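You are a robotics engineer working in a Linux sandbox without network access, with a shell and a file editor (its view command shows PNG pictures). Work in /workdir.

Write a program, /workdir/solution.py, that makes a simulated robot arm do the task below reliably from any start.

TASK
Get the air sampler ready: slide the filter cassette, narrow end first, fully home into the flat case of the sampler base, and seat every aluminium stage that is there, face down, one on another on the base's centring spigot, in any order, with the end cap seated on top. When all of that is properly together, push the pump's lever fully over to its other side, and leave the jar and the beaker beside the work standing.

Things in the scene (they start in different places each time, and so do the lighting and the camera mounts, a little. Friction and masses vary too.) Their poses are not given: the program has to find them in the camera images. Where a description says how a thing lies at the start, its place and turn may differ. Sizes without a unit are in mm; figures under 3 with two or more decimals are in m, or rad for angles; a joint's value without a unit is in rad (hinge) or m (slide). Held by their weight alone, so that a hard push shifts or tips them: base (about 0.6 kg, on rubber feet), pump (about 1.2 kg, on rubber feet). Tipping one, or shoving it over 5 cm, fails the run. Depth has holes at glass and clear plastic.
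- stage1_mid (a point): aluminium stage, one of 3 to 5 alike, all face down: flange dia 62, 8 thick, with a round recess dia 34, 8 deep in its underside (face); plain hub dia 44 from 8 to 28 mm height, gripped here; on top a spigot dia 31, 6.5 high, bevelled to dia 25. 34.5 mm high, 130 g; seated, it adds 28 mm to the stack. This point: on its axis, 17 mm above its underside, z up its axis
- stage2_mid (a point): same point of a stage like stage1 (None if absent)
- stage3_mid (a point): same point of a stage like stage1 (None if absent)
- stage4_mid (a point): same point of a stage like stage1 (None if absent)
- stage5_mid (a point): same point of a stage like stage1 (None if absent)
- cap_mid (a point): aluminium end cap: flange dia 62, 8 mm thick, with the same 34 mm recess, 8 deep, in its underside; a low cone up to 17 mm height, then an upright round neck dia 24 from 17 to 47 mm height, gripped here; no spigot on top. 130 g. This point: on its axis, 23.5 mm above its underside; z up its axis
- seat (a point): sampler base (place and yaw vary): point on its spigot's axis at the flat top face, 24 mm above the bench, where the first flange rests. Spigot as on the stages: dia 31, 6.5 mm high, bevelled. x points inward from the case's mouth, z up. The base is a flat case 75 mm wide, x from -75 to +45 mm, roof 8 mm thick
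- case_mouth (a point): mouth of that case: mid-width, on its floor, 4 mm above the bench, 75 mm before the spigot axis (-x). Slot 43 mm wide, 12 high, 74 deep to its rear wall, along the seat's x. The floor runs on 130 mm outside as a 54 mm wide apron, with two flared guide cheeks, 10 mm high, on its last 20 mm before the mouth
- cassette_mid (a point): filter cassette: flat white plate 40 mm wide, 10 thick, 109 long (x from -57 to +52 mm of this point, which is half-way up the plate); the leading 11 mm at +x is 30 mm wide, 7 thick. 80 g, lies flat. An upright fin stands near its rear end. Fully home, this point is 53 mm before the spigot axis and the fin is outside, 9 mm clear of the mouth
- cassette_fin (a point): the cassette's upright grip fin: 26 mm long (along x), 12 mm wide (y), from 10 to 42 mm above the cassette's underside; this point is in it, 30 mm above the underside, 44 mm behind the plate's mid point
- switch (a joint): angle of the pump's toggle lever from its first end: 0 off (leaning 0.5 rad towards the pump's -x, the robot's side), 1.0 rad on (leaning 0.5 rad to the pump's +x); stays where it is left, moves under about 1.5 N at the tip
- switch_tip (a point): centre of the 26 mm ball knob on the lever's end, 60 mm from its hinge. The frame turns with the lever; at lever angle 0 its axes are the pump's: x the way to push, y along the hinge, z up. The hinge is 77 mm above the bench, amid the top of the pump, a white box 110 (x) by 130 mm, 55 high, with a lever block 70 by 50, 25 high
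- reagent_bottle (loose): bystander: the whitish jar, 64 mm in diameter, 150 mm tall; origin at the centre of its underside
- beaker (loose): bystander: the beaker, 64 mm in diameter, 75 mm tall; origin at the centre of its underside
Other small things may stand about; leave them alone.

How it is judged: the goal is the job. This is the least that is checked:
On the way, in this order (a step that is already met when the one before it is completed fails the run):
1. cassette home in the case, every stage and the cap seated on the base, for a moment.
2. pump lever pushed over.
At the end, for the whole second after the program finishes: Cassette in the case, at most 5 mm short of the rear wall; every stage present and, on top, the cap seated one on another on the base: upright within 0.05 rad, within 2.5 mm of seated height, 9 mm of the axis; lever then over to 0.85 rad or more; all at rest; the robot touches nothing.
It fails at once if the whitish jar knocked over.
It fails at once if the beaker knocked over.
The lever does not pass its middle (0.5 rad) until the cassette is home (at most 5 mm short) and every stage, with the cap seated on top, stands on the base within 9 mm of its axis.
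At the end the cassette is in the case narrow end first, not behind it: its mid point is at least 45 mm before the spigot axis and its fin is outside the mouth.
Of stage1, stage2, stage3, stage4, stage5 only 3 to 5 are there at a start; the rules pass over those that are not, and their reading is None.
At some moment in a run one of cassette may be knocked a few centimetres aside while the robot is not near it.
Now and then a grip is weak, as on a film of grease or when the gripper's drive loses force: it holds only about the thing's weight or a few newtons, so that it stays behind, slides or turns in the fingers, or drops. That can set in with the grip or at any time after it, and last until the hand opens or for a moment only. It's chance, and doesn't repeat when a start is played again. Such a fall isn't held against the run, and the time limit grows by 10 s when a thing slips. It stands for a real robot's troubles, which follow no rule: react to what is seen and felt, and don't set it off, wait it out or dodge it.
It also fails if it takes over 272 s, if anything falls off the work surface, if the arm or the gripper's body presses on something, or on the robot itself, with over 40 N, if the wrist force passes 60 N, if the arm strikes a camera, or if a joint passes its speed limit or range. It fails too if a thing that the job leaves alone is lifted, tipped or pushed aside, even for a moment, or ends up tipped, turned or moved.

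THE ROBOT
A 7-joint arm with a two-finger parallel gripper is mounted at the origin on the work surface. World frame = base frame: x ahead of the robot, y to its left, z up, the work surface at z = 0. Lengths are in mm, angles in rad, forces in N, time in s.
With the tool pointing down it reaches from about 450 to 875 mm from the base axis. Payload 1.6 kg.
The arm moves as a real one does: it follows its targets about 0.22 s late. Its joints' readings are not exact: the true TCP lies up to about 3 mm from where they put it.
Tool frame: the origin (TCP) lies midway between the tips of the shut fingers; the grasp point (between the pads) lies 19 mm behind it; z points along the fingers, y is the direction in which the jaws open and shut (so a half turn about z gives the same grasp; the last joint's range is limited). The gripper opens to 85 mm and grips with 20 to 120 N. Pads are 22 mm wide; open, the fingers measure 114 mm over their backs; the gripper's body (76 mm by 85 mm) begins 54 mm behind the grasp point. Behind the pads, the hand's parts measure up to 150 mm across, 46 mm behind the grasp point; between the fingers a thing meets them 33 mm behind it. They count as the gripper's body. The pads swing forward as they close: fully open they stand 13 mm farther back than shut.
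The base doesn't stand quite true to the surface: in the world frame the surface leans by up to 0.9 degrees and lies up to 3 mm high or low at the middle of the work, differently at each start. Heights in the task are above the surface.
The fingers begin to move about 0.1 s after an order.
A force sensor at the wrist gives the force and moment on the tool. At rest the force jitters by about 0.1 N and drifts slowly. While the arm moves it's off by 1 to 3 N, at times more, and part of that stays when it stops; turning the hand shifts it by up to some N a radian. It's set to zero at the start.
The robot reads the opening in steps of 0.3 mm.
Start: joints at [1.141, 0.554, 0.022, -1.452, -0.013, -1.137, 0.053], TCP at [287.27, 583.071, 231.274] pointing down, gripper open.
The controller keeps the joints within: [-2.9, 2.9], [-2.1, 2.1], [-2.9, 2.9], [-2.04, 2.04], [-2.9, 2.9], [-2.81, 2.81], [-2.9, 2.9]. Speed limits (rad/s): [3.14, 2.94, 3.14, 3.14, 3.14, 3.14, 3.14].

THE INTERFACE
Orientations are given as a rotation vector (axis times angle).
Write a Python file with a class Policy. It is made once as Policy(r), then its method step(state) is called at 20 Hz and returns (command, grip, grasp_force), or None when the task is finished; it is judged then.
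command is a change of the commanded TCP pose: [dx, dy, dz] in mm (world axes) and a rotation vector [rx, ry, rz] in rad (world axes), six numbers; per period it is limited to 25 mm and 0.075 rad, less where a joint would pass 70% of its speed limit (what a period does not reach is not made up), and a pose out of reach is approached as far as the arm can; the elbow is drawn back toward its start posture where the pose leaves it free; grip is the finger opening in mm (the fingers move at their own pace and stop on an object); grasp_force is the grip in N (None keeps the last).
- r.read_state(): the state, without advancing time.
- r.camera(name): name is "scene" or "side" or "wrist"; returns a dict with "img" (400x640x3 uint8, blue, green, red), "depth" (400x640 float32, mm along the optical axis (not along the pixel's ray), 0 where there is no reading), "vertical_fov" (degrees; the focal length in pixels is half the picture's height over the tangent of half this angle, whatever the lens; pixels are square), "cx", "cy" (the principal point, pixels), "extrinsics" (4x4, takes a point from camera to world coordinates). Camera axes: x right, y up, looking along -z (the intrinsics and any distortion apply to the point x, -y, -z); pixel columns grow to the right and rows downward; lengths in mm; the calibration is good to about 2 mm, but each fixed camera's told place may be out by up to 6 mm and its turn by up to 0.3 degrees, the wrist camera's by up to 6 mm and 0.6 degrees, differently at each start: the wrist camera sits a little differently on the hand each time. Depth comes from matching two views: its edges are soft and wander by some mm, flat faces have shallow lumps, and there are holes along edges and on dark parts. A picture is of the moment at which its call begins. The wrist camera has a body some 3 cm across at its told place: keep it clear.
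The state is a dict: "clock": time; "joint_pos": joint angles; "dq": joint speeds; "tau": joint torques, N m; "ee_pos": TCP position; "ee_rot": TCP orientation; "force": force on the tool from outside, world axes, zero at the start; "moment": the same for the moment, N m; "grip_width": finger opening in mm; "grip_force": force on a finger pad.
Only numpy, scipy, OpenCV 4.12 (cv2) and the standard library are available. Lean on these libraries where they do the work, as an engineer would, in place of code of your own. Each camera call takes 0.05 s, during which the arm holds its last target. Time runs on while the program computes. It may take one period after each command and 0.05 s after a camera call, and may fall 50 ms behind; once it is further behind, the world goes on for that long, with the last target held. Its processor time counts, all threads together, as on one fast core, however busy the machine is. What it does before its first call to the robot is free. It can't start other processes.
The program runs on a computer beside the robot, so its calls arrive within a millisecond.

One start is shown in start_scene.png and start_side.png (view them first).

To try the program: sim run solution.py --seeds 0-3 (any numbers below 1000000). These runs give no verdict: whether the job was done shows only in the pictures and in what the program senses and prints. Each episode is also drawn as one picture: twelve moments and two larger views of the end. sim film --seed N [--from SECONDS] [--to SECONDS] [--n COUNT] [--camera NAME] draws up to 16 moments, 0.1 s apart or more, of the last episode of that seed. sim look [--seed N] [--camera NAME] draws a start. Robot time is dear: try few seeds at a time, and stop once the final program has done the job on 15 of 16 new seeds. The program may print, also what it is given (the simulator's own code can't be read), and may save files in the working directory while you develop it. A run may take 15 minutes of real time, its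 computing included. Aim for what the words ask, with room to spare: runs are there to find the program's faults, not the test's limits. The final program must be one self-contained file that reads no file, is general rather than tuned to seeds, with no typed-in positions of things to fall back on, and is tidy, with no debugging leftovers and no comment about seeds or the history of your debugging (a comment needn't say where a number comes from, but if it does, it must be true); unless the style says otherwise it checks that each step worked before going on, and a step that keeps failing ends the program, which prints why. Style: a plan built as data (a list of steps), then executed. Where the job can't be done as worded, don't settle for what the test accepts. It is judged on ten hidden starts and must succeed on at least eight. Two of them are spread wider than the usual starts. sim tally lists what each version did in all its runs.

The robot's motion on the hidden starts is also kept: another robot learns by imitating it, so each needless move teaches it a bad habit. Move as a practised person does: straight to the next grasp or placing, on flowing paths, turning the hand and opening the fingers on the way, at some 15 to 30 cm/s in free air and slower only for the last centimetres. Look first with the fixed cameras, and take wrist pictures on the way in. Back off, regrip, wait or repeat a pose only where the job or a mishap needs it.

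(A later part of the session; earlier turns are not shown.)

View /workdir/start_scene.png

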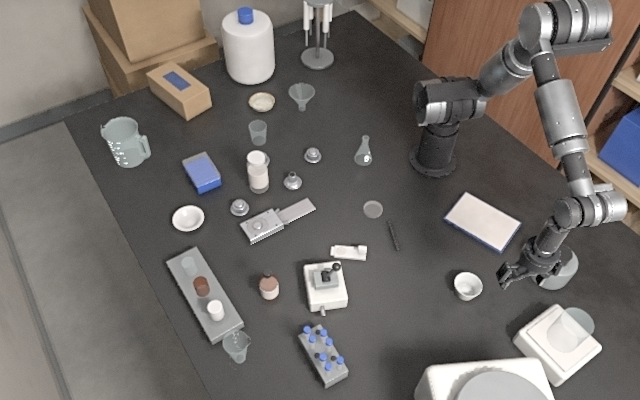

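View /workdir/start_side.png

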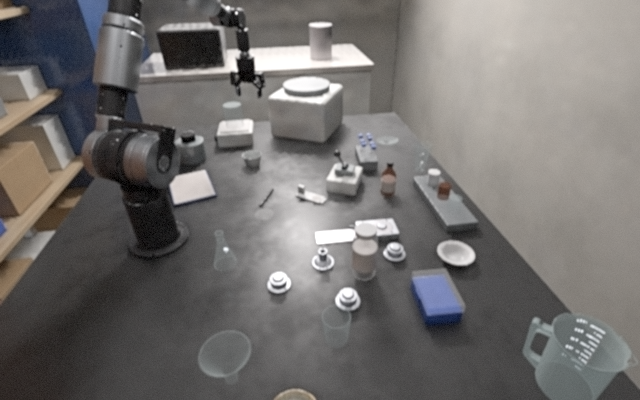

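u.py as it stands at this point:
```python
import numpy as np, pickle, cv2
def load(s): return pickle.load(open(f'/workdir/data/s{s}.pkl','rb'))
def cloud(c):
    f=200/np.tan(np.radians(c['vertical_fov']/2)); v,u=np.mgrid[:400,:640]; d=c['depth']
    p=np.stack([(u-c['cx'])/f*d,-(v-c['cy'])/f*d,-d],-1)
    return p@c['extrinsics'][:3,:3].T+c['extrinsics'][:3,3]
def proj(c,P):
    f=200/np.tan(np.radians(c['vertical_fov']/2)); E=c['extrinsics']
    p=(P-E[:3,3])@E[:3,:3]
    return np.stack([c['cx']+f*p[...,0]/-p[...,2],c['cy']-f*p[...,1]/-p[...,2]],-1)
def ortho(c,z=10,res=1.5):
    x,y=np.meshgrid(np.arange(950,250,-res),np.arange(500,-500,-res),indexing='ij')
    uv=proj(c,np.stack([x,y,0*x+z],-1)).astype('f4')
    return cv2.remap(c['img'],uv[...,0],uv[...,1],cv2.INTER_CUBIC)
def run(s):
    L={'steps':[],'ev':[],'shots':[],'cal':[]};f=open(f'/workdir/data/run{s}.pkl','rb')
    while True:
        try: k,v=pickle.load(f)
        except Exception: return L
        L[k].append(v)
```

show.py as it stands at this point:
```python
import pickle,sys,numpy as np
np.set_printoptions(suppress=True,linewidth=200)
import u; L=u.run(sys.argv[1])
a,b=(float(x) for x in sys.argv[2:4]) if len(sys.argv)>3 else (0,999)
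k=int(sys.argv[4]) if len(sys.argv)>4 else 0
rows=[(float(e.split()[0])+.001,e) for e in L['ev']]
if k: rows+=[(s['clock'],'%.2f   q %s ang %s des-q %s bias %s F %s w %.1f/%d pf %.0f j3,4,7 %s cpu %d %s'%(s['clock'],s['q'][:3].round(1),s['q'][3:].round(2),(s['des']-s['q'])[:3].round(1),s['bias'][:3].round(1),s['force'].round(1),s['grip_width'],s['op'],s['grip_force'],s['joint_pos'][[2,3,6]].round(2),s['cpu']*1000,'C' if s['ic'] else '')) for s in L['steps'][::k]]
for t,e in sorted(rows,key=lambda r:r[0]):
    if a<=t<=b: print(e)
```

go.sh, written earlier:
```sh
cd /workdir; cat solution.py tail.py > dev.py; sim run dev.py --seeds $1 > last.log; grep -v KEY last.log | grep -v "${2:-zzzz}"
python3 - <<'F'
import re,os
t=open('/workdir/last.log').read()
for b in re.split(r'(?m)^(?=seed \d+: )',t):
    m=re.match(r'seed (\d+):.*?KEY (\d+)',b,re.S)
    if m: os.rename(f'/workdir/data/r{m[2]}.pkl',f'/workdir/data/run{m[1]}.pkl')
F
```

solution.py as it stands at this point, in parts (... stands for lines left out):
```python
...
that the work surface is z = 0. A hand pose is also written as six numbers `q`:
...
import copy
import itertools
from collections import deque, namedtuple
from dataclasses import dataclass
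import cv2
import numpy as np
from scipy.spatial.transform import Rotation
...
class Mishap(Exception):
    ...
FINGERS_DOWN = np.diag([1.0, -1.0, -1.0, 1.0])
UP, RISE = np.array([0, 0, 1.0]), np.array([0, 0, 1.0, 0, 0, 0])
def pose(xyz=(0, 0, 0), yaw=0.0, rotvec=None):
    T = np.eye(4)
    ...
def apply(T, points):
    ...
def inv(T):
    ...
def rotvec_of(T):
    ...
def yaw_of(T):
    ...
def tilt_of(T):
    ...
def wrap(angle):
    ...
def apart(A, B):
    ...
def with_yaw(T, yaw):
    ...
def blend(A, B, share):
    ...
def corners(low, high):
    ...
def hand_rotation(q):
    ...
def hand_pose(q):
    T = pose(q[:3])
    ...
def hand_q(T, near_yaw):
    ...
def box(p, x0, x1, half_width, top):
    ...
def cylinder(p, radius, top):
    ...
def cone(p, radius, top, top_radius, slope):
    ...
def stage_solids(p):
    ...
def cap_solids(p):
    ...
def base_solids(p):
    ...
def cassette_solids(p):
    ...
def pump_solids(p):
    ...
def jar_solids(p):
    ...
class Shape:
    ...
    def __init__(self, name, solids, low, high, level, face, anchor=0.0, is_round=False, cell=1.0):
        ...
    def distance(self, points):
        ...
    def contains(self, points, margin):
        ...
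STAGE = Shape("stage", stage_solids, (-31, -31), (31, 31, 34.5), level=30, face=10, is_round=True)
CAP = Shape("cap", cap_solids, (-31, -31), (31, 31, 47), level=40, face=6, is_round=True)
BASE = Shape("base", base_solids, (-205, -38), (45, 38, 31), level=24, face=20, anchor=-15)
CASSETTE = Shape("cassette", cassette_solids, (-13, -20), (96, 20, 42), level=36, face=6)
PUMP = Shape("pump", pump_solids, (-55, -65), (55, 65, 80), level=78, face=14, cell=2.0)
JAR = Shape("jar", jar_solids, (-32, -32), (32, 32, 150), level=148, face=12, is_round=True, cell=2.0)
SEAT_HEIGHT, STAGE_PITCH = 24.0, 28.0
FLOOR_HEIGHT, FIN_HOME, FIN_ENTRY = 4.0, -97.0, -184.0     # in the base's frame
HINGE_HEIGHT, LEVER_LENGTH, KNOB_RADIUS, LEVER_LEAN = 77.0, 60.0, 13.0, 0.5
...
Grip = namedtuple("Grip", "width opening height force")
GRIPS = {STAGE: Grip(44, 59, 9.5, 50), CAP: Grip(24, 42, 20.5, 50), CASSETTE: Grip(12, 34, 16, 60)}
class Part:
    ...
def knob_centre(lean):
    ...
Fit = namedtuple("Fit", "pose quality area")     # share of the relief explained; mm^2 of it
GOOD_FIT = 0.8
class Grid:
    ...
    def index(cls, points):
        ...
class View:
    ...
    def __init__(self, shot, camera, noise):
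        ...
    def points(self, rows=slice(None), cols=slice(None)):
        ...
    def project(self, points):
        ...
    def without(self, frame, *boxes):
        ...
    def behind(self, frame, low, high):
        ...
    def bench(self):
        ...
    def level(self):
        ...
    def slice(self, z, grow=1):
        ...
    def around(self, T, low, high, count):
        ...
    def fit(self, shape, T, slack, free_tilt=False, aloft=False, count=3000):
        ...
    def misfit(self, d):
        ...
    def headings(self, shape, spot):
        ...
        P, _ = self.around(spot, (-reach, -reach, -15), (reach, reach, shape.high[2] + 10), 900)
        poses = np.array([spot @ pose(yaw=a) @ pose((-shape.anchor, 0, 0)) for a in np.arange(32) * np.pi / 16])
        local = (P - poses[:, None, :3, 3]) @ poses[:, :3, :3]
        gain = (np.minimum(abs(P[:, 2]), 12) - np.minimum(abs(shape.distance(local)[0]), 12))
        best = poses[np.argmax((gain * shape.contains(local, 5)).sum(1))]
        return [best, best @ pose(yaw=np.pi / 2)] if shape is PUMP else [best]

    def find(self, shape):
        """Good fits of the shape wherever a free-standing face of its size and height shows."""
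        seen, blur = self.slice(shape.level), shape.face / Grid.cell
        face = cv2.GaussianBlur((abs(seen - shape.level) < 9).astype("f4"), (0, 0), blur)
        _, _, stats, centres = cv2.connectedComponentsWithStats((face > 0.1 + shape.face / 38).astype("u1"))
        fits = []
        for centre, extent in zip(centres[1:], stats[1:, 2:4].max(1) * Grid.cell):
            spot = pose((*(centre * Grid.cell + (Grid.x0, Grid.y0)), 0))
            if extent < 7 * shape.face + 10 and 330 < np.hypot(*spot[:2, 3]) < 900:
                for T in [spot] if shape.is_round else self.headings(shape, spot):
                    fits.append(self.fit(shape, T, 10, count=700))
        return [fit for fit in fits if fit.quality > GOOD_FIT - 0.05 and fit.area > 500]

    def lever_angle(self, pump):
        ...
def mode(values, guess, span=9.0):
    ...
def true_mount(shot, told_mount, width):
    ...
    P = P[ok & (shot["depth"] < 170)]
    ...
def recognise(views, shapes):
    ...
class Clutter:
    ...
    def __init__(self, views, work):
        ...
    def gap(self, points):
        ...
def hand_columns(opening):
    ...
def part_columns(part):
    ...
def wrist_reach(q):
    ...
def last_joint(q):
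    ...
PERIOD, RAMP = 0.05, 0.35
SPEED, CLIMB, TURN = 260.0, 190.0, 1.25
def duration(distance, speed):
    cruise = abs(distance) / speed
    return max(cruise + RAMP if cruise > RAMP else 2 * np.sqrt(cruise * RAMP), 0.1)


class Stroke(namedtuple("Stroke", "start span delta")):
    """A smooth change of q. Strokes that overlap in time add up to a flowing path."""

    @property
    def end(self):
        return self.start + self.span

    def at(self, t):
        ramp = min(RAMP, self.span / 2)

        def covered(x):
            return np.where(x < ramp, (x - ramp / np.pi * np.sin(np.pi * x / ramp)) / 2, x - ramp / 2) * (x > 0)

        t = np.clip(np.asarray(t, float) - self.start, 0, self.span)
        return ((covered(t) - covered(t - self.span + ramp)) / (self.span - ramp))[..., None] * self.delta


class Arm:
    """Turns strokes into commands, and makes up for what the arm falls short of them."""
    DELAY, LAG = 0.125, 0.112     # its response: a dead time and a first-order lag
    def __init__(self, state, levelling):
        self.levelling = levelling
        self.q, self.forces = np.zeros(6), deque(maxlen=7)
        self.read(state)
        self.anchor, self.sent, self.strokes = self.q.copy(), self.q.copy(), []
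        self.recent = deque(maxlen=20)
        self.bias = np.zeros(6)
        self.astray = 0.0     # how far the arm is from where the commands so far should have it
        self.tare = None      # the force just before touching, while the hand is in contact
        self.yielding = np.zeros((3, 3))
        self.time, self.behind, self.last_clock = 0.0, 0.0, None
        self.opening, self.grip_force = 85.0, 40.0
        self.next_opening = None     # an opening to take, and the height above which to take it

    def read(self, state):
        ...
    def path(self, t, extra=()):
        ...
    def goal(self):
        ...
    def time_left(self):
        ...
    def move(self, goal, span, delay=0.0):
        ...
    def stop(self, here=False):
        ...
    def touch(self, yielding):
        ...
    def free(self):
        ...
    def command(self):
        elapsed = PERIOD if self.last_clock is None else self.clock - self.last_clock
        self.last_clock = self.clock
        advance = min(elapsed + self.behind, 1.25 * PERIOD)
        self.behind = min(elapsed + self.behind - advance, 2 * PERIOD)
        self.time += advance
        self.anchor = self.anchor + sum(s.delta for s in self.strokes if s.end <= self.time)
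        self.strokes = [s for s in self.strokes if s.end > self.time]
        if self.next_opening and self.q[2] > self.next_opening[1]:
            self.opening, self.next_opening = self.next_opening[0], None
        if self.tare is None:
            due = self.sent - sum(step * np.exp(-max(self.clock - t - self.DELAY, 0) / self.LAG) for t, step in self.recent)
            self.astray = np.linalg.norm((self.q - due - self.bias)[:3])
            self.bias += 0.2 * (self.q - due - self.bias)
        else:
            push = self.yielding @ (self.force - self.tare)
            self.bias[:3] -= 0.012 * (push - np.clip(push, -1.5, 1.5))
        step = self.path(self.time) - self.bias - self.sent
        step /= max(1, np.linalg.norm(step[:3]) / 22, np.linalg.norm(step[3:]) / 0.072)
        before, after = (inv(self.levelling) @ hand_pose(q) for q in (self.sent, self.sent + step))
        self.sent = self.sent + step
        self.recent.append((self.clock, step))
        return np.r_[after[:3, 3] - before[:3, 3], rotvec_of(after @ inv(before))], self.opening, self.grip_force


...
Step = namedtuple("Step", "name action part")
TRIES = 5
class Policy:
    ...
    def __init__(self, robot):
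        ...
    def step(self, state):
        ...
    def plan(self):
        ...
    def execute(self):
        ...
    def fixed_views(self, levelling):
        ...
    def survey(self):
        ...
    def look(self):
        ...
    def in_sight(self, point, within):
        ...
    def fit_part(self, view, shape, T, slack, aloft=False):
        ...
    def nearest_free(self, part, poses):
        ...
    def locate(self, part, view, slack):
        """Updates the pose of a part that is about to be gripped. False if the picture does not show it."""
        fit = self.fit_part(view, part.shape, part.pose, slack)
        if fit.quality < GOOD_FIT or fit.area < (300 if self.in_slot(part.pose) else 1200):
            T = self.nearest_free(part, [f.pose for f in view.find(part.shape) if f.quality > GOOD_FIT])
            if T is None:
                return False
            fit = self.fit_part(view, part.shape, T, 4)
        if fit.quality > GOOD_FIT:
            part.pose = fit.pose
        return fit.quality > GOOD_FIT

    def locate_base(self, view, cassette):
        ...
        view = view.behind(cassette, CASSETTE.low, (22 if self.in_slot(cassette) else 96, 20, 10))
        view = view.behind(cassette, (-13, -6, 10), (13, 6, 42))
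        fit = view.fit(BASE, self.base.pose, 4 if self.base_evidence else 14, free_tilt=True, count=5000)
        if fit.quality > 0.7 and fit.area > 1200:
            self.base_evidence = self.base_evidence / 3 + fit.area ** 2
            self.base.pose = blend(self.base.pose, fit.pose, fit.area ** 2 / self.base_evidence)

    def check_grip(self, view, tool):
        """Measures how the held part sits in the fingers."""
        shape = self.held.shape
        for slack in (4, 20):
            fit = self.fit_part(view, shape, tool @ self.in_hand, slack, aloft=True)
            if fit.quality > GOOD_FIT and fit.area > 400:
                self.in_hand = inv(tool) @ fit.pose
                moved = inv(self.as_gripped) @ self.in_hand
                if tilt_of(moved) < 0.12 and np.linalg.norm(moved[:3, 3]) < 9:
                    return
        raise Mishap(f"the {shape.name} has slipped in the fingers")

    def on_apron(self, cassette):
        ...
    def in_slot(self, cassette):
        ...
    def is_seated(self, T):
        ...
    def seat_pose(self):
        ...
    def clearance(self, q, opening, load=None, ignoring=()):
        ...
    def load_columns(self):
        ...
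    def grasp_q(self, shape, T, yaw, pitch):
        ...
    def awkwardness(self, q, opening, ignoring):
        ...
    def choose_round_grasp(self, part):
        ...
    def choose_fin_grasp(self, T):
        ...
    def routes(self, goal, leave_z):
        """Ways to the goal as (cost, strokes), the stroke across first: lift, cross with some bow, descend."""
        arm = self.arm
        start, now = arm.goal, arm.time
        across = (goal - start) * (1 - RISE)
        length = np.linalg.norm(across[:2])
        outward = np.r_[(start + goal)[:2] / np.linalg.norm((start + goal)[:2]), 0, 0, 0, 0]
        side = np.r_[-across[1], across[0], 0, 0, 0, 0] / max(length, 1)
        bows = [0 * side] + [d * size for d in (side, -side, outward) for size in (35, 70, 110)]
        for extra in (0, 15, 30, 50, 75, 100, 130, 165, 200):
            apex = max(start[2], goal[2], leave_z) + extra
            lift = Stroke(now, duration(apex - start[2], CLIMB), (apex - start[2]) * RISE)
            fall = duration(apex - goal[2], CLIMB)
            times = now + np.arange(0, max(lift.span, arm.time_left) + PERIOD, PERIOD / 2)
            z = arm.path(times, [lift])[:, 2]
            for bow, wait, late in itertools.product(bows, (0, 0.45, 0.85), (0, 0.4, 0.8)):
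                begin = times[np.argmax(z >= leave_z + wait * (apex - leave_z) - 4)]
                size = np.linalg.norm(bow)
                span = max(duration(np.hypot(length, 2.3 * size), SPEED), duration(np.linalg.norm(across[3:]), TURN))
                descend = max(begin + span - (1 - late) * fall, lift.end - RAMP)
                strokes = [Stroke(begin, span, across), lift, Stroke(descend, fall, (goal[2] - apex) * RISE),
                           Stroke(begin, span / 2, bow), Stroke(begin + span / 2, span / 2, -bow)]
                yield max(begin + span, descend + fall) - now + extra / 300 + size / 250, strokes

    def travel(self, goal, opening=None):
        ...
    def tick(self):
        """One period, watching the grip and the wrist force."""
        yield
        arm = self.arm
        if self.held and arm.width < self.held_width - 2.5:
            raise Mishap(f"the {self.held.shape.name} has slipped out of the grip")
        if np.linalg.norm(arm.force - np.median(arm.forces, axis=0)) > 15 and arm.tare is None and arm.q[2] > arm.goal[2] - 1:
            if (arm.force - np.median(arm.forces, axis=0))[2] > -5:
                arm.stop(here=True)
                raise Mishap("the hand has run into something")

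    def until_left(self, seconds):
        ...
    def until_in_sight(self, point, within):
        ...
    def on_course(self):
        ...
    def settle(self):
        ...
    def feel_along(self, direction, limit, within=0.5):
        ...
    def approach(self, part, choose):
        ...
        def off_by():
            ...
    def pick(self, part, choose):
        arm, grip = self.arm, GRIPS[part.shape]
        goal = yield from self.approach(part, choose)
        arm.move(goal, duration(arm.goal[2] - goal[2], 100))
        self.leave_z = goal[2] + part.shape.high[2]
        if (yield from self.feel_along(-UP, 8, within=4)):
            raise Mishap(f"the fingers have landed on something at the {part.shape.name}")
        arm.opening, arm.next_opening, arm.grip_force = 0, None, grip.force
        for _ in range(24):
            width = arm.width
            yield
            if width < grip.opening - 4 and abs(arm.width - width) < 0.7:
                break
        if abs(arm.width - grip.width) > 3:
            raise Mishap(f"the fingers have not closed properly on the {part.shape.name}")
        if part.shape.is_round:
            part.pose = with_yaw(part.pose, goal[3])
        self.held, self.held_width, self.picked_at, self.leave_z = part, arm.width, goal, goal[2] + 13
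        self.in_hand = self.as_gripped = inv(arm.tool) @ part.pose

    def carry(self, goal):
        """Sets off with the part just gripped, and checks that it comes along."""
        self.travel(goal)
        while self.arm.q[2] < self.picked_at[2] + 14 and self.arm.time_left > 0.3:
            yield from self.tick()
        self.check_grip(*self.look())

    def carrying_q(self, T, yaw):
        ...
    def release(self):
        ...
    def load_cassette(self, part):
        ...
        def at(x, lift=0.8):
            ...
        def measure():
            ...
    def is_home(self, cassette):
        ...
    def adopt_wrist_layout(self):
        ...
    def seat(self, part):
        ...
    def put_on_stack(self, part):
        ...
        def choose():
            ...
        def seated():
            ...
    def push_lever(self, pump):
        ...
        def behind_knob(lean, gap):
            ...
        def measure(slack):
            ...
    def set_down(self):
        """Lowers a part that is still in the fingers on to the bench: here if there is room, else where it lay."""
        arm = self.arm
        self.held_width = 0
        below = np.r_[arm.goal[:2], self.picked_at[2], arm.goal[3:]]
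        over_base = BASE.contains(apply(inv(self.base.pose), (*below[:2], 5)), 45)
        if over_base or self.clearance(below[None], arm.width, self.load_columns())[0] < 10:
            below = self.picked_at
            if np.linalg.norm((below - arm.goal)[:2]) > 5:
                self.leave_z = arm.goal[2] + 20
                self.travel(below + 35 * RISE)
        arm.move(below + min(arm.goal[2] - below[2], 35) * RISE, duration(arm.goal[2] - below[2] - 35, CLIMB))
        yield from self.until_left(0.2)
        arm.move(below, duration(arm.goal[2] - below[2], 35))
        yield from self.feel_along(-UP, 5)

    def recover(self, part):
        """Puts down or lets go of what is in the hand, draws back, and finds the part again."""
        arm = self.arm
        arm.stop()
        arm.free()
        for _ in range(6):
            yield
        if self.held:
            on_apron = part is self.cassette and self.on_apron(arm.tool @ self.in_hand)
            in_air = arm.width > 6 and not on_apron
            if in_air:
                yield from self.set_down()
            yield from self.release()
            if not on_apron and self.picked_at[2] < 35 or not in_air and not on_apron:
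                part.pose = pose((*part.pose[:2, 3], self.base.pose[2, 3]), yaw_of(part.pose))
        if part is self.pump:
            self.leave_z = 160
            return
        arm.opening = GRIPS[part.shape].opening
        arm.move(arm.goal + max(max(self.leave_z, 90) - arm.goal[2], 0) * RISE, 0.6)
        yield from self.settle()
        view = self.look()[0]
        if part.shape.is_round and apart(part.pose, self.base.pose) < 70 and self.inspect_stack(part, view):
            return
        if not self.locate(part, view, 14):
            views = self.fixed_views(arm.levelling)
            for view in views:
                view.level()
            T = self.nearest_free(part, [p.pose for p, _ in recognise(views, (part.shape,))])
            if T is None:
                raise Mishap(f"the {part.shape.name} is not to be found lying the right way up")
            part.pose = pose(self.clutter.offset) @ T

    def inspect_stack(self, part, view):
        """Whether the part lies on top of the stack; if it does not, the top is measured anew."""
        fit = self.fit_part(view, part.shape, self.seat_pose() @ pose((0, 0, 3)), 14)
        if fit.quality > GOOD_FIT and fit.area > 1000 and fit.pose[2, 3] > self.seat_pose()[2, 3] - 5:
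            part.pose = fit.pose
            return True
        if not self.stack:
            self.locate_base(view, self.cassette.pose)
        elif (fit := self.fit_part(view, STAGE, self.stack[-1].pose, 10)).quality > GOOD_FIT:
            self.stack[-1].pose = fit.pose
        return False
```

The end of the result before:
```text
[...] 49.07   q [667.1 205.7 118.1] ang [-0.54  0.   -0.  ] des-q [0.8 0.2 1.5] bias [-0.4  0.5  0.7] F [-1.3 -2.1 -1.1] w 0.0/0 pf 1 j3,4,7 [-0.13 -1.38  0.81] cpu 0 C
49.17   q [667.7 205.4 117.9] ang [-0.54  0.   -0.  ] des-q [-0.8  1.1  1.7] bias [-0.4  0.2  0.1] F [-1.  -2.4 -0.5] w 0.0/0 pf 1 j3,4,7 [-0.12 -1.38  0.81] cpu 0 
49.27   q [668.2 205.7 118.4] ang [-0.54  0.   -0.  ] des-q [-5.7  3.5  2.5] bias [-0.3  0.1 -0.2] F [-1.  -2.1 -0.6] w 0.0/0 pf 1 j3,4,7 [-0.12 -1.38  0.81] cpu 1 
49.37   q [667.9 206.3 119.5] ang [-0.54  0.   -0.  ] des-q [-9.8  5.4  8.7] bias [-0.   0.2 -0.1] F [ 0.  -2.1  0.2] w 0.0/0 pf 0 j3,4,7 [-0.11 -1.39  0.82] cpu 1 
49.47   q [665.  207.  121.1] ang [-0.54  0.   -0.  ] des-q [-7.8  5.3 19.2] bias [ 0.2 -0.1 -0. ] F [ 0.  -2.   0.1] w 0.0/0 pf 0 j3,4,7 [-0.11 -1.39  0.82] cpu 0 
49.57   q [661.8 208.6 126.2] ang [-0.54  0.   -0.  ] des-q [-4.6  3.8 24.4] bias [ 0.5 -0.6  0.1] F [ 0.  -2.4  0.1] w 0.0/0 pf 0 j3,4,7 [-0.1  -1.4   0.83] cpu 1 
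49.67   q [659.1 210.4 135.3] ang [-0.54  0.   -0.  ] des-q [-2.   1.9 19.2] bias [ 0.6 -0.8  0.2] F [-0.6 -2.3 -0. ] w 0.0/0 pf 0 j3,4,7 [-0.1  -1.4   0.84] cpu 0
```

```bash
cd /workdir; cat > t8.py <<'E'
import u,numpy as np
from scipy.optimize import least_squares
D=[]
for s in (1,2,3):
    S=u.run(s)['steps'];T=np.array([x['clock'] for x in S]);C=np.array([x['sent'][:3] for x in S]);Q=np.array([x['q'][:3] for x in S]);J=np.array([x['joint_pos'][3] for x in S]);ic=np.array([x['ic'] for x in S])
    Ti=np.r_[T[1:]-.05,T[-1]]
    D.append((T,Ti,np.diff(C,axis=0,prepend=C[:1]),Q-C[0],J,ic))
from scipy.ndimage import gaussian_filter1d as g
def res(x,mode,issue):
    o=[]
    for T,Ti,dC,Q,J,ic in D:
        t=np.maximum(T[:,None]-(Ti if issue else T)[None]-x[0],0)
        if mode==1: W=1-np.exp(-t/x[1])
        else:
            w,z=1/x[1],x[2];r=w*np.sqrt(complex(z*z-1));a,b=-z*w+r,-z*w-r;W=(1+(b*np.exp(a*t)-a*np.exp(b*t))/(a-b)).real
        e=Q-W@dC;e=e-g(e,40,axis=0);o.append(e[(T>10)&(J>-1.95)&~ic].ravel())
    return np.concatenate(o)
for issue in(0,1):
  print(np.std(res([.125,.112],1,issue)))
  for m,x0 in((1,[.125,.112]),(2,[.08,.07,1.1])):
    r=least_squares(res,x0,args=(m,issue));print(issue,m,r.x,np.std(r.fun),abs(r.fun).max())
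E
python3 t8.py
```

```text
1.0526889821610534
0 1 [0.13581356 0.10470123] 0.9503262048870448 5.926565504878879
0 2 [0.10479416 0.06144279 1.09887127] 0.9442457668814589 5.339879732191485
0.8939659469622238
1 1 [0.13544051 0.10314169] 0.834168759002438 3.464501476435476
1 2 [0.10743875 0.05754568 1.13437346] 0.8290084184862937 3.4514121767077888
```

```bash
cd /workdir; python3 - <<'E'
s=open('solution.py').read()
def rep(a,b,n=1):
    global s
    assert s.count(a)>=1,a
    s=s.replace(a,b)
rep("DELAY, LAG = 0.125, 0.112","DELAY, LAG = 0.135, 0.103")
rep('''        self.last_clock = self.clock
''','''        self.last_clock = self.clock
        self.recent.append((self.clock - PERIOD, self.last_step))
''')
rep('''        self.recent.append((self.clock, step))
''','''        self.last_step = step
''')
rep("self.recent = deque(maxlen=20)","self.recent, self.last_step = deque(maxlen=20), np.zeros(6)")
rep('''            self.bias += 0.2 * (self.q - due - self.bias)
''','''            self.bias += np.interp(self.astray, (2, 5), (0.1, 0.3)) * (self.q - due - self.bias)
''')
rep("lift.end - RAMP)","lift.end - RAMP, now)")
rep('''        if np.linalg.norm(arm.force - np.median(arm.forces, axis=0)) > 15 and arm.tare is None and arm.q[2] > arm.goal[2] - 1:
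            if (arm.force - np.median(arm.forces, axis=0))[2] > -5:
                arm.stop(here=True)
                raise Mishap("the hand has run into something")
''','''        if self.held and self.lifted_by() < 8 and arm.pad_force < 0.3 * arm.grip_force:
            raise Mishap(f"the grip on the {self.held.shape.name} has gone slack")
        jolt = arm.force - np.median(arm.forces, axis=0)
        if arm.tare is None and max(np.hypot(*jolt[:2]), jolt[2]) > 14:
            arm.stop(here=True)
            raise Mishap("the hand has run into something")

    def lifted_by(self):
        return np.linalg.norm((self.arm.q - self.picked_at)[:3])
''')
rep('''        if part.shape.is_round:
            part.pose = with_yaw(part.pose, goal[3])
''','''        arm.forces.clear()     # closing presses the part on to the bench: that is no collision
        if part.shape.is_round:
            part.pose = with_yaw(part.pose, goal[3])
''')
rep('''    def check_grip(self, view, tool):
        """Measures how the held part sits in the fingers."""''','''    def check_grip(self, view, tool, play=15):
        """Measures how the held part sits in the fingers; it may have slid by up to `play`."""''')
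rep("np.linalg.norm(moved[:3, 3]) < 9","np.linalg.norm(moved[:3, 3]) < play")
rep('''        while self.arm.q[2] < self.picked_at[2] + 14 and self.arm.time_left > 0.3:
            yield from self.tick()
        self.check_grip(*self.look())''','''        while self.lifted_by() < 9 and self.arm.time_left > 0.3:
            yield from self.tick()
        self.check_grip(*self.look(), play=6)''')
rep('''    def find(self, shape):
        """Good fits''','''    def find(self, shape, least=GOOD_FIT - 0.05):
        """Fits''')
rep("fit.quality > GOOD_FIT - 0.05 and","fit.quality > least and")
rep('''            T = self.nearest_free(part, [f.pose for f in view.find(part.shape) if f.quality > GOOD_FIT])
            if T is None:
                return False
            fit = self.fit_part(view, part.shape, T, 4)
        if fit.quality > GOOD_FIT:
            part.pose = fit.pose
        return fit.quality > GOOD_FIT
''','''            fits = [self.fit_part(view, part.shape, f.pose, 8, aloft=f.quality < 0.9) for f in view.find(part.shape, 0.3)]
            T = self.nearest_free(part, [f.pose for f in fits if f.quality > GOOD_FIT + 0.05 and f.area > 1200])
        else:
            T = fit.pose
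        if T is not None:
            part.pose = T
        return T is not None
''')
i=s.index('    def recover(');j=s.index('    def inspect_stack')
s=s[:i]+'''    def let_go(self):
        """Frees the hand of a part that it holds badly or has lost, and notes where that should now lie."""
        arm, part = self.arm, self.held
        carried = arm.tool @ self.in_hand
        if part is self.cassette and self.on_apron(carried):
            part.pose = carried
        elif self.lifted_by() > 35 or abs(arm.width - self.held_width) < 1 and arm.pad_force > 0.5 * arm.grip_force:
            for _ in range(5):
                yield
            if arm.width > 6:
                yield from self.set_down()
                carried = arm.tool @ self.in_hand
            if self.lifted_by() > 35:
                part.pose = pose((*carried[:2, 3], self.base.pose[2, 3]), yaw_of(carried))
        self.held = None

    def recover(self, part):
        """Frees the hand, draws it back, and finds the part again."""
        arm = self.arm
        arm.stop()
        arm.free()
        if part is self.pump:
            self.leave_z = 160
            return
        if self.held:
            yield from self.let_go()
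        arm.opening, arm.next_opening = max(GRIPS[part.shape].opening, arm.opening), None
        for _ in range(12):
            if arm.width < arm.opening - 8:
                yield
        for height in (part.pose[2, 3] + part.shape.high[2] + 15, 130):
            rise = max(height - arm.goal[2], 0)
            arm.move(arm.goal + rise * RISE, duration(rise, CLIMB))
            yield from self.until_left(0)
            for _ in range(3):
                yield
            view = self.look()[0]
            if part.shape.is_round and apart(part.pose, self.base.pose) < 70 and self.inspect_stack(part, view):
                return
            if self.locate(part, view, 14):
                return
        views = self.fixed_views(arm.levelling)
        for view in views:
            view.level()
        seen = [p.pose for p, _ in recognise(views, (CASSETTE, STAGE, CAP)) if p.shape is part.shape]
        T = self.nearest_free(part, seen)
        if T is None:
            raise Mishap(f"the {part.shape.name} is not to be found lying the right way up")
        part.pose = pose(self.clutter.offset) @ T

'''+s[j:]
rep('''        self.held_width = 0
        below =''','''        self.held_width, arm.grip_force = 0, arm.grip_force
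        below =''')
rep("self.held_width, arm.grip_force = 0, arm.grip_force","self.held_width = 0     # whatever width the fingers have now will do")
rep("if self.held and self.lifted_by() < 8 and arm.pad_force","if self.held and self.held_width and self.lifted_by() < 8 and arm.pad_force")
open('solution.py','w').write(s)
E
cat > summ.py <<'E'
import u,sys,numpy as np
for s in sys.argv[1:]:
    L=u.run(s);S=L['steps'];o=''
    ic=np.array([x['ic'] for x in S]);F=np.array([x['force'] for x in S]);e=np.flatnonzero(np.diff(ic.astype(int)))
    for a,b in zip(e[::2],e[1::2]):
        d=F[a:b+1]-np.median(F[a-6:a],0);o+=' [%.0fs xy%.0f z%.0f/%.0f]'%(S[a]['clock'],np.hypot(d[:,0],d[:,1]).max(),d[:,2].max(),d[:,2].min())
    J=np.array([x['joint_pos'] for x in S])
    print(s,o,'j3 %.1f..%.1f j7 %.1f..%.1f'%(J[:,2].min(),J[:,2].max(),J[:,6].min(),J[:,6].max()),'cpu>60:',[int(x['cpu']*1000) for x in S[1:] if x['cpu']>.12])
E
bash go.sh 4-7 peaks;  python3 summ.py 4 5 6 7; grep peaks last.log
```

```text
seed 4: ran (41.57 s, 0.67 s of it while the program computed)
  printed:
    10.2 s: slide the cassette home: done
    16.1 s: seat stage 1 of 3: done
    22.5 s: seat stage 2 of 3: done
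    30.2 s: seat stage 3 of 3: done
    35.4 s: seat the cap: done
    40.1 s: push the lever over: done
seed 5: ran (45.33 s, 0.63 s of it while the program computed)
  printed:
    8.0 s: slide the cassette home: done
    13.2 s: seat stage 1 of 4: done
    19.3 s: seat stage 2 of 4: done
    25.6 s: seat stage 3 of 4: done
    32.9 s: seat stage 4 of 4: done
    39.7 s: seat the cap: done
    43.8 s: push the lever over: done
seed 6: ran (46.28 s, 0.48 s of it while the program computed)
  printed:
    8.0 s: slide the cassette home: done
    13.0 s: seat stage 1 of 5: done
    17.8 s: seat stage 2 of 5: done
    22.5 s: seat stage 3 of 5: done
    28.0 s: seat stage 4 of 5: done
    34.5 s: seat stage 5 of 5: done
    40.4 s: seat the cap: done
    44.8 s: push the lever over: done
seed 7: ran (53.16 s, 0.86 s of it while the program computed)
  printed:
    8.1 s: slide the cassette home: done
    14.4 s: seat stage 1 of 5: done
    20.0 s: seat stage 2 of 5: done
    26.5 s: seat stage 3 of 5: done
    33.3 s: seat stage 4 of 5: done
    41.2 s: seat stage 5 of 5: done
    47.5 s: seat the cap: done
    51.7 s: push the lever over: done
seed 4 drawn, picture: /workdir/pics/film_38_4.png
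seed 5 drawn, picture: /workdir/pics/film_38_5.png
seed 6 drawn, picture: /workdir/pics/film_38_6.png
seed 7 drawn, picture: /workdir/pics/film_38_7.png
4 run
4  [8s xy4 z15/-0] [16s xy2 z13/-0] [22s xy1 z6/0] [30s xy1 z7/-0] [35s xy1 z6/-1] [39s xy2 z1/-4] j3 -0.7..0.2 j7 -2.7..0.6 cpu>60: [288, 164]
5  [6s xy3 z10/-0] [13s xy2 z11/-0] [19s xy2 z8/0] [25s xy1 z8/-0] [32s xy1 z6/-0] [39s xy1 z8/0] [42s xy3 z1/-4] j3 -0.4..0.1 j7 -0.7..0.8 cpu>60: [168]
6  [6s xy3 z11/0] [12s xy2 z12/0] [17s xy1 z5/-0] [22s xy1 z5/-1] [27s xy1 z4/-1] [34s xy1 z6/-0] [40s xy1 z6/0] [43s xy4 z4/-1] j3 -0.5..0.3 j7 -0.5..1.3 cpu>60: []
7  [6s xy5 z16/-1] [14s xy3 z12/0] [19s xy2 z7/0] [26s xy1 z5/-0] [33s xy1 z5/-0] [41s xy1 z5/-0] [47s xy1 z5/-0] [50s xy7 z5/-2] j3 -0.8..0.0 j7 -1.5..1.5 cpu>60: [210, 483]
  peaks (forces smoothed over 0.04 s; joint_speed as a share of its limit): {'wrist_N': 21.87, 'joint_speed': 0.49}
  peaks (forces smoothed over 0.04 s; joint_speed as a share of its limit): {'wrist_N': 24.6, 'joint_speed': 0.23}
  peaks (forces smoothed over 0.04 s; joint_speed as a share of its limit): {'wrist_N': 24.34, 'joint_speed': 0.36}
  peaks (forces smoothed over 0.04 s; joint_speed as a share of its limit): {'wrist_N': 26.62, 'joint_speed': 0.57}
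```

View /workdir/pics/film_38_7.png

```bash
cd /workdir; cat > plot.py <<'E'
import u,sys,numpy as np,cv2
ims=[]
for s in sys.argv[1:]:
    L=u.run(s);S=L['steps'];T=np.array([x['clock'] for x in S]);Q=np.array([x['q'] for x in S]);W=np.array([x['grip_width'] for x in S])
    V=np.linalg.norm(np.gradient(Q[:,:3],T,axis=0),axis=1)
    im=np.full((440,1990,3),255,'u1');k=1500/T[-1]
    for g in range(0,401,100): cv2.line(im,(0,420-g),(1500,420-g),(220,220,220))
    for g in range(0,int(T[-1]),5): cv2.putText(im,str(g),(int(g*k),435),0,.4,0)
    for y,c in((V,(0,0,255)),(Q[:,2],(255,0,0)),(W,(0,160,0)),(Q[:,3]*30+330,(0,160,220))): cv2.polylines(im,[np.c_[T*k,420-y].astype('i4')],False,c,1,16)
    for t,n,_ in L['shots']: cv2.circle(im,(int(t*k),415),2,0,-1)
    cv2.polylines(im,[np.c_[1770-Q[:,1]*.42,540-Q[:,0]*.6].astype('i4')],False,(0,0,0),1,16);cv2.putText(im,s,(5,20),0,.7,0)
    ims.append(im)
cv2.imwrite('a.png',np.vstack(ims))
E
python3 plot.py 4 5 6 7; python3 show.py 7 | cut -c1-130
```

View /workdir/a.png

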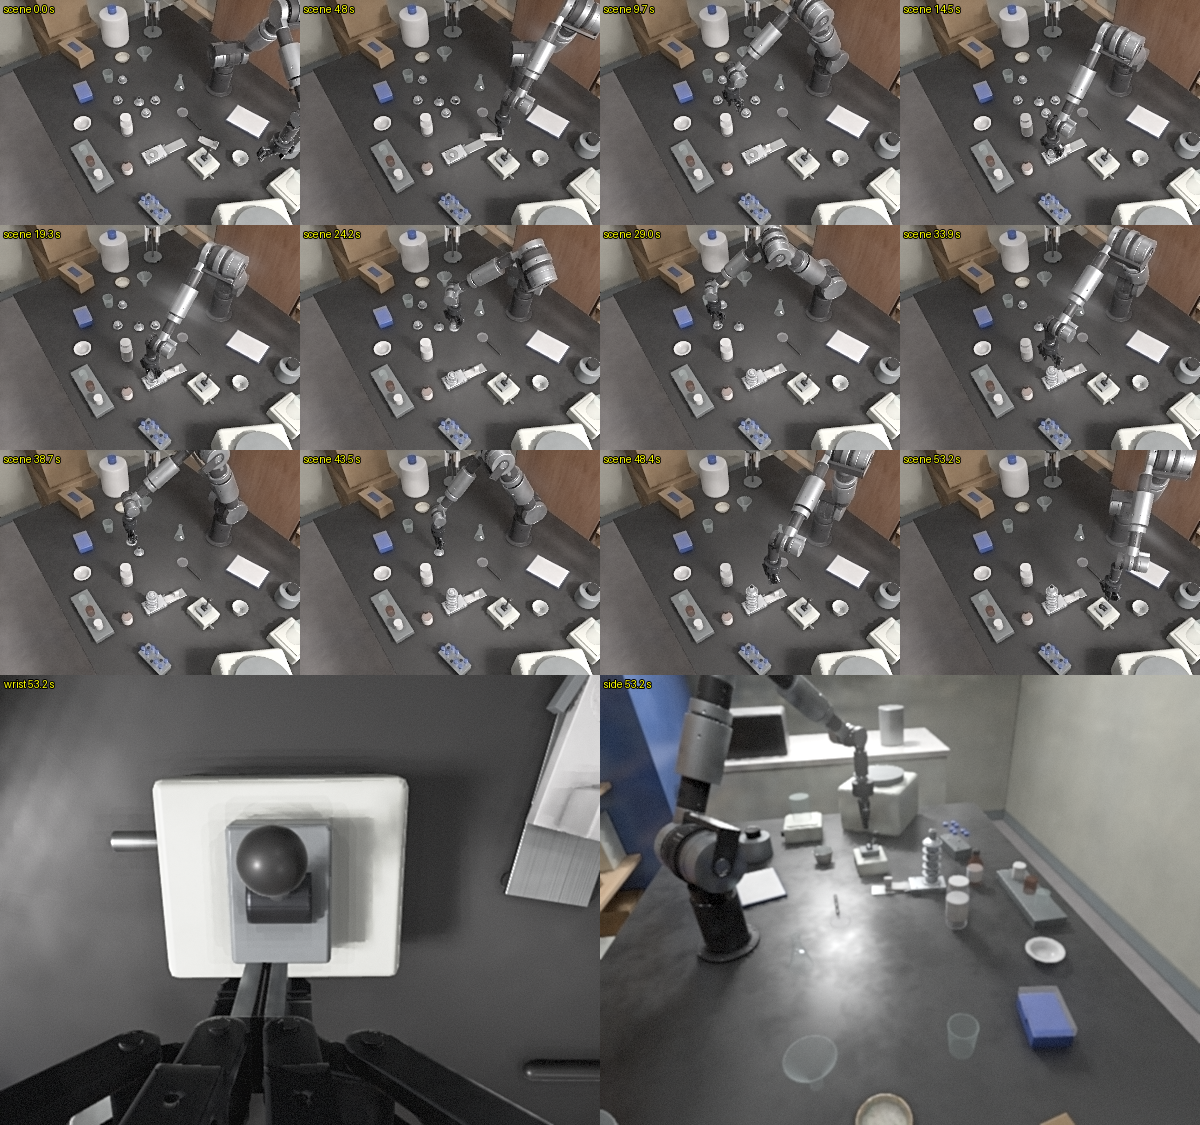

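```text
2.10 fit cassette sl14  q0.93 a5565 at [313.7 315.7   0.5] yaw -1.106 tilt [0.004 0.003] d [ 3.7 -4.2  0.5]
2.55 fit cassette sl5  q0.96 a4529 at [314.5 316.2   0.5] yaw -1.105 tilt [0.002 0.003] d [0.8 0.5 0. ]
4.15 fit cassette sl4 A q0.97 a5172 at [312.8 314.2   9.7] yaw -1.092 tilt [0.006 0.007] d [-0.1 -0.5  0.3]
4.95 fit cassette sl4 A q0.97 a5017 at [415.5 232.8  70.1] yaw -0.378 tilt [-0.005  0.003] d [ 0.3  0.8 -0. ]
4.95 fit base sl14  q0.93 a1860 at [ 6.375e+02  1.778e+02 -3.000e-01] yaw -0.100 tilt [0.006 0.001] d [ 3.8 -3.4 -0.3]
6.80 fit cassette sl4 A q0.98 a3220 at [500.5 190.    5.6] yaw -0.095 tilt [0.007 0.001] d [-0.1 -1.   0.2]
6.80 fit base sl4  q0.72 a5643 at [637.5 177.1   0.7] yaw -0.109 tilt [0.003 0.001] d [-0.  -0.7  1. ]
8.05 fit base sl4  q0.96 a8440 at [638.7 176.9   0.9] yaw -0.110 tilt [ 0.005 -0.   ] d [ 1.2 -0.1  0.2]
8.05 fit cassette sl6 A q0.95 a1580 at [541.  186.2   5.5] yaw -0.075 tilt [0.009 0.002] d [ 0.3  0.6 -0.1]
9.32 fit stage sl14  q0.94 a4363 at [ 621.4 -116.4    0.8] yaw 0.000 tilt [0. 0.] d [-2.2  1.3  0.8]
10.02 fit stage sl5  q0.95 a3000 at [ 621.8 -116.1    1. ] yaw 0.000 tilt [0. 0.] d [0.4 0.3 0.2]
11.76 fit stage sl4 A q0.98 a2884 at [ 619.7 -115.4   15. ] yaw 0.348 tilt [ 0.008 -0.001] d [ 0.7 -0.5  0.1]
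13.01 fit stage sl4 A q0.98 a2859 at [587.5 101.7  93. ] yaw 0.347 tilt [0.003 0.002] d [ 0.1 -0.   0. ]
14.41 fit stage sl5 A q0.97 a3200 at [638.6 178.8  25.4] yaw 0.350 tilt [0.003 0.006] d [-0.  -0.1  0. ]
16.01 fit stage sl14  q0.94 a2742 at [502.8 -84.7   1.2] yaw 0.000 tilt [0. 0.] d [1.6 1.3 1.2]
17.51 fit stage sl4 A q0.97 a2914 at [501.6 -83.7   9.5] yaw 0.350 tilt [0.007 0.003] d [ 0.4 -0.1 -0.1]
18.56 fit stage sl4 A q0.98 a2869 at [603.3 108.7  74.5] yaw 0.351 tilt [0.004 0.002] d [-0.1 -0.  -0.1]
20.01 fit stage sl5 A q0.97 a3158 at [638.9 180.2  53.4] yaw 0.352 tilt [0.005 0.002] d [ 0.3 -0.3 -0.2]
22.01 fit stage sl14  q0.94 a2932 at [ 399.8 -135.5    1.3] yaw 0.000 tilt [0. 0.] d [1.8 2.5 1.3]
23.66 fit stage sl4 A q0.97 a2917 at [ 399.5 -135.5   10.1] yaw 0.346 tilt [0.004 0.001] d [ 0.8 -0.4 -0.1]
25.06 fit stage sl4 A q0.98 a2850 at [586.  110.5 102.5] yaw 0.350 tilt [ 0.008 -0.001] d [-0.1  0.1 -0. ]
26.51 fit stage sl5 A q0.97 a3145 at [639.3 180.1  81.5] yaw 0.349 tilt [0.003 0.006] d [ 0.3 -0.1 -0.1]
28.71 fit stage sl14  q0.95 a2811 at [ 591.9 -269.4    1.2] yaw 0.000 tilt [0. 0.] d [-0.4  1.   1.2]
30.21 fit stage sl4 A q0.98 a2850 at [ 591.  -268.4   10.7] yaw 0.350 tilt [0.004 0.001] d [ 0.4 -0.1  0.1]
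31.86 fit stage sl4 A q0.98 a2795 at [614.1  97.6 130.2] yaw 0.351 tilt [ 0.005 -0.003] d [-0.  -0.1  0. ]
33.31 fit stage sl5 A q0.98 a3135 at [639.6 181.2 109.4] yaw 0.352 tilt [0.006 0.003] d [ 0.2 -0.4 -0.3]
35.61 fit stage sl14  q0.94 a3829 at [ 477.2 -406.1    1.2] yaw 0.000 tilt [0. 0.] d [-2.   0.9  1.2]
36.01 fit stage sl5  q0.95 a3000 at [ 477.6 -405.6    1.1] yaw 0.000 tilt [0. 0.] d [ 0.3  0.5 -0.1]
37.51 fit stage sl4 A q0.97 a2897 at [ 476.4 -404.3    9.6] yaw -0.100 tilt [ 0.009 -0.003] d [ 0.6 -0.1  0. ]
39.76 fit stage sl4 A q0.98 a2849 at [618.6 104.8 157.9] yaw -0.099 tilt [ 0.006 -0.003] d [-0.  0.  0.]
41.21 fit stage sl5 A q0.98 a3134 at [639.8 182.2 137.3] yaw -0.098 tilt [0.004 0.002] d [ 0.  -0.1 -0.3]
42.71 fit cap sl14  q0.93 a3659 at [ 489.1 -182.     1.3] yaw 0.000 tilt [0. 0.] d [-2.3  0.9  1.3]
43.11 fit cap sl5  q0.93 a2872 at [ 489.6 -181.7    1.2] yaw 0.000 tilt [0. 0.] d [ 0.5  0.3 -0.1]
44.61 fit cap sl4 A q0.96 a2507 at [ 487.9 -180.3   10. ] yaw -0.100 tilt [ 0.02  -0.003] d [0.4 0.1 0.2]
46.01 fit cap sl4 A q0.97 a2431 at [607.3 103.  186.9] yaw -0.097 tilt [0.008 0.003] d [ 0.  0. -0.]
47.46 fit cap sl5 A q0.97 a2867 at [639.9 183.2 165.4] yaw -0.097 tilt [0.012 0.003] d [-0.  -0.  -0.1]
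48.71 fit pump sl14  q0.91 a16354 at [447.7 367.5   1. ] yaw 0.060 tilt [0.011 0.002] d [-2.  -0.2  1. ]
49.06 fit pump sl10  q0.92 a16458 at [447.3 367.6   0.6] yaw 0.056 tilt [0.009 0.002] d [-0.4  0.1 -0.5]
51.66 fit pump sl5  q0.94 a16007 at [448.2 367.8   0.8] yaw 0.058 tilt [0.009 0.004] d [1.  0.2 0.2]
```

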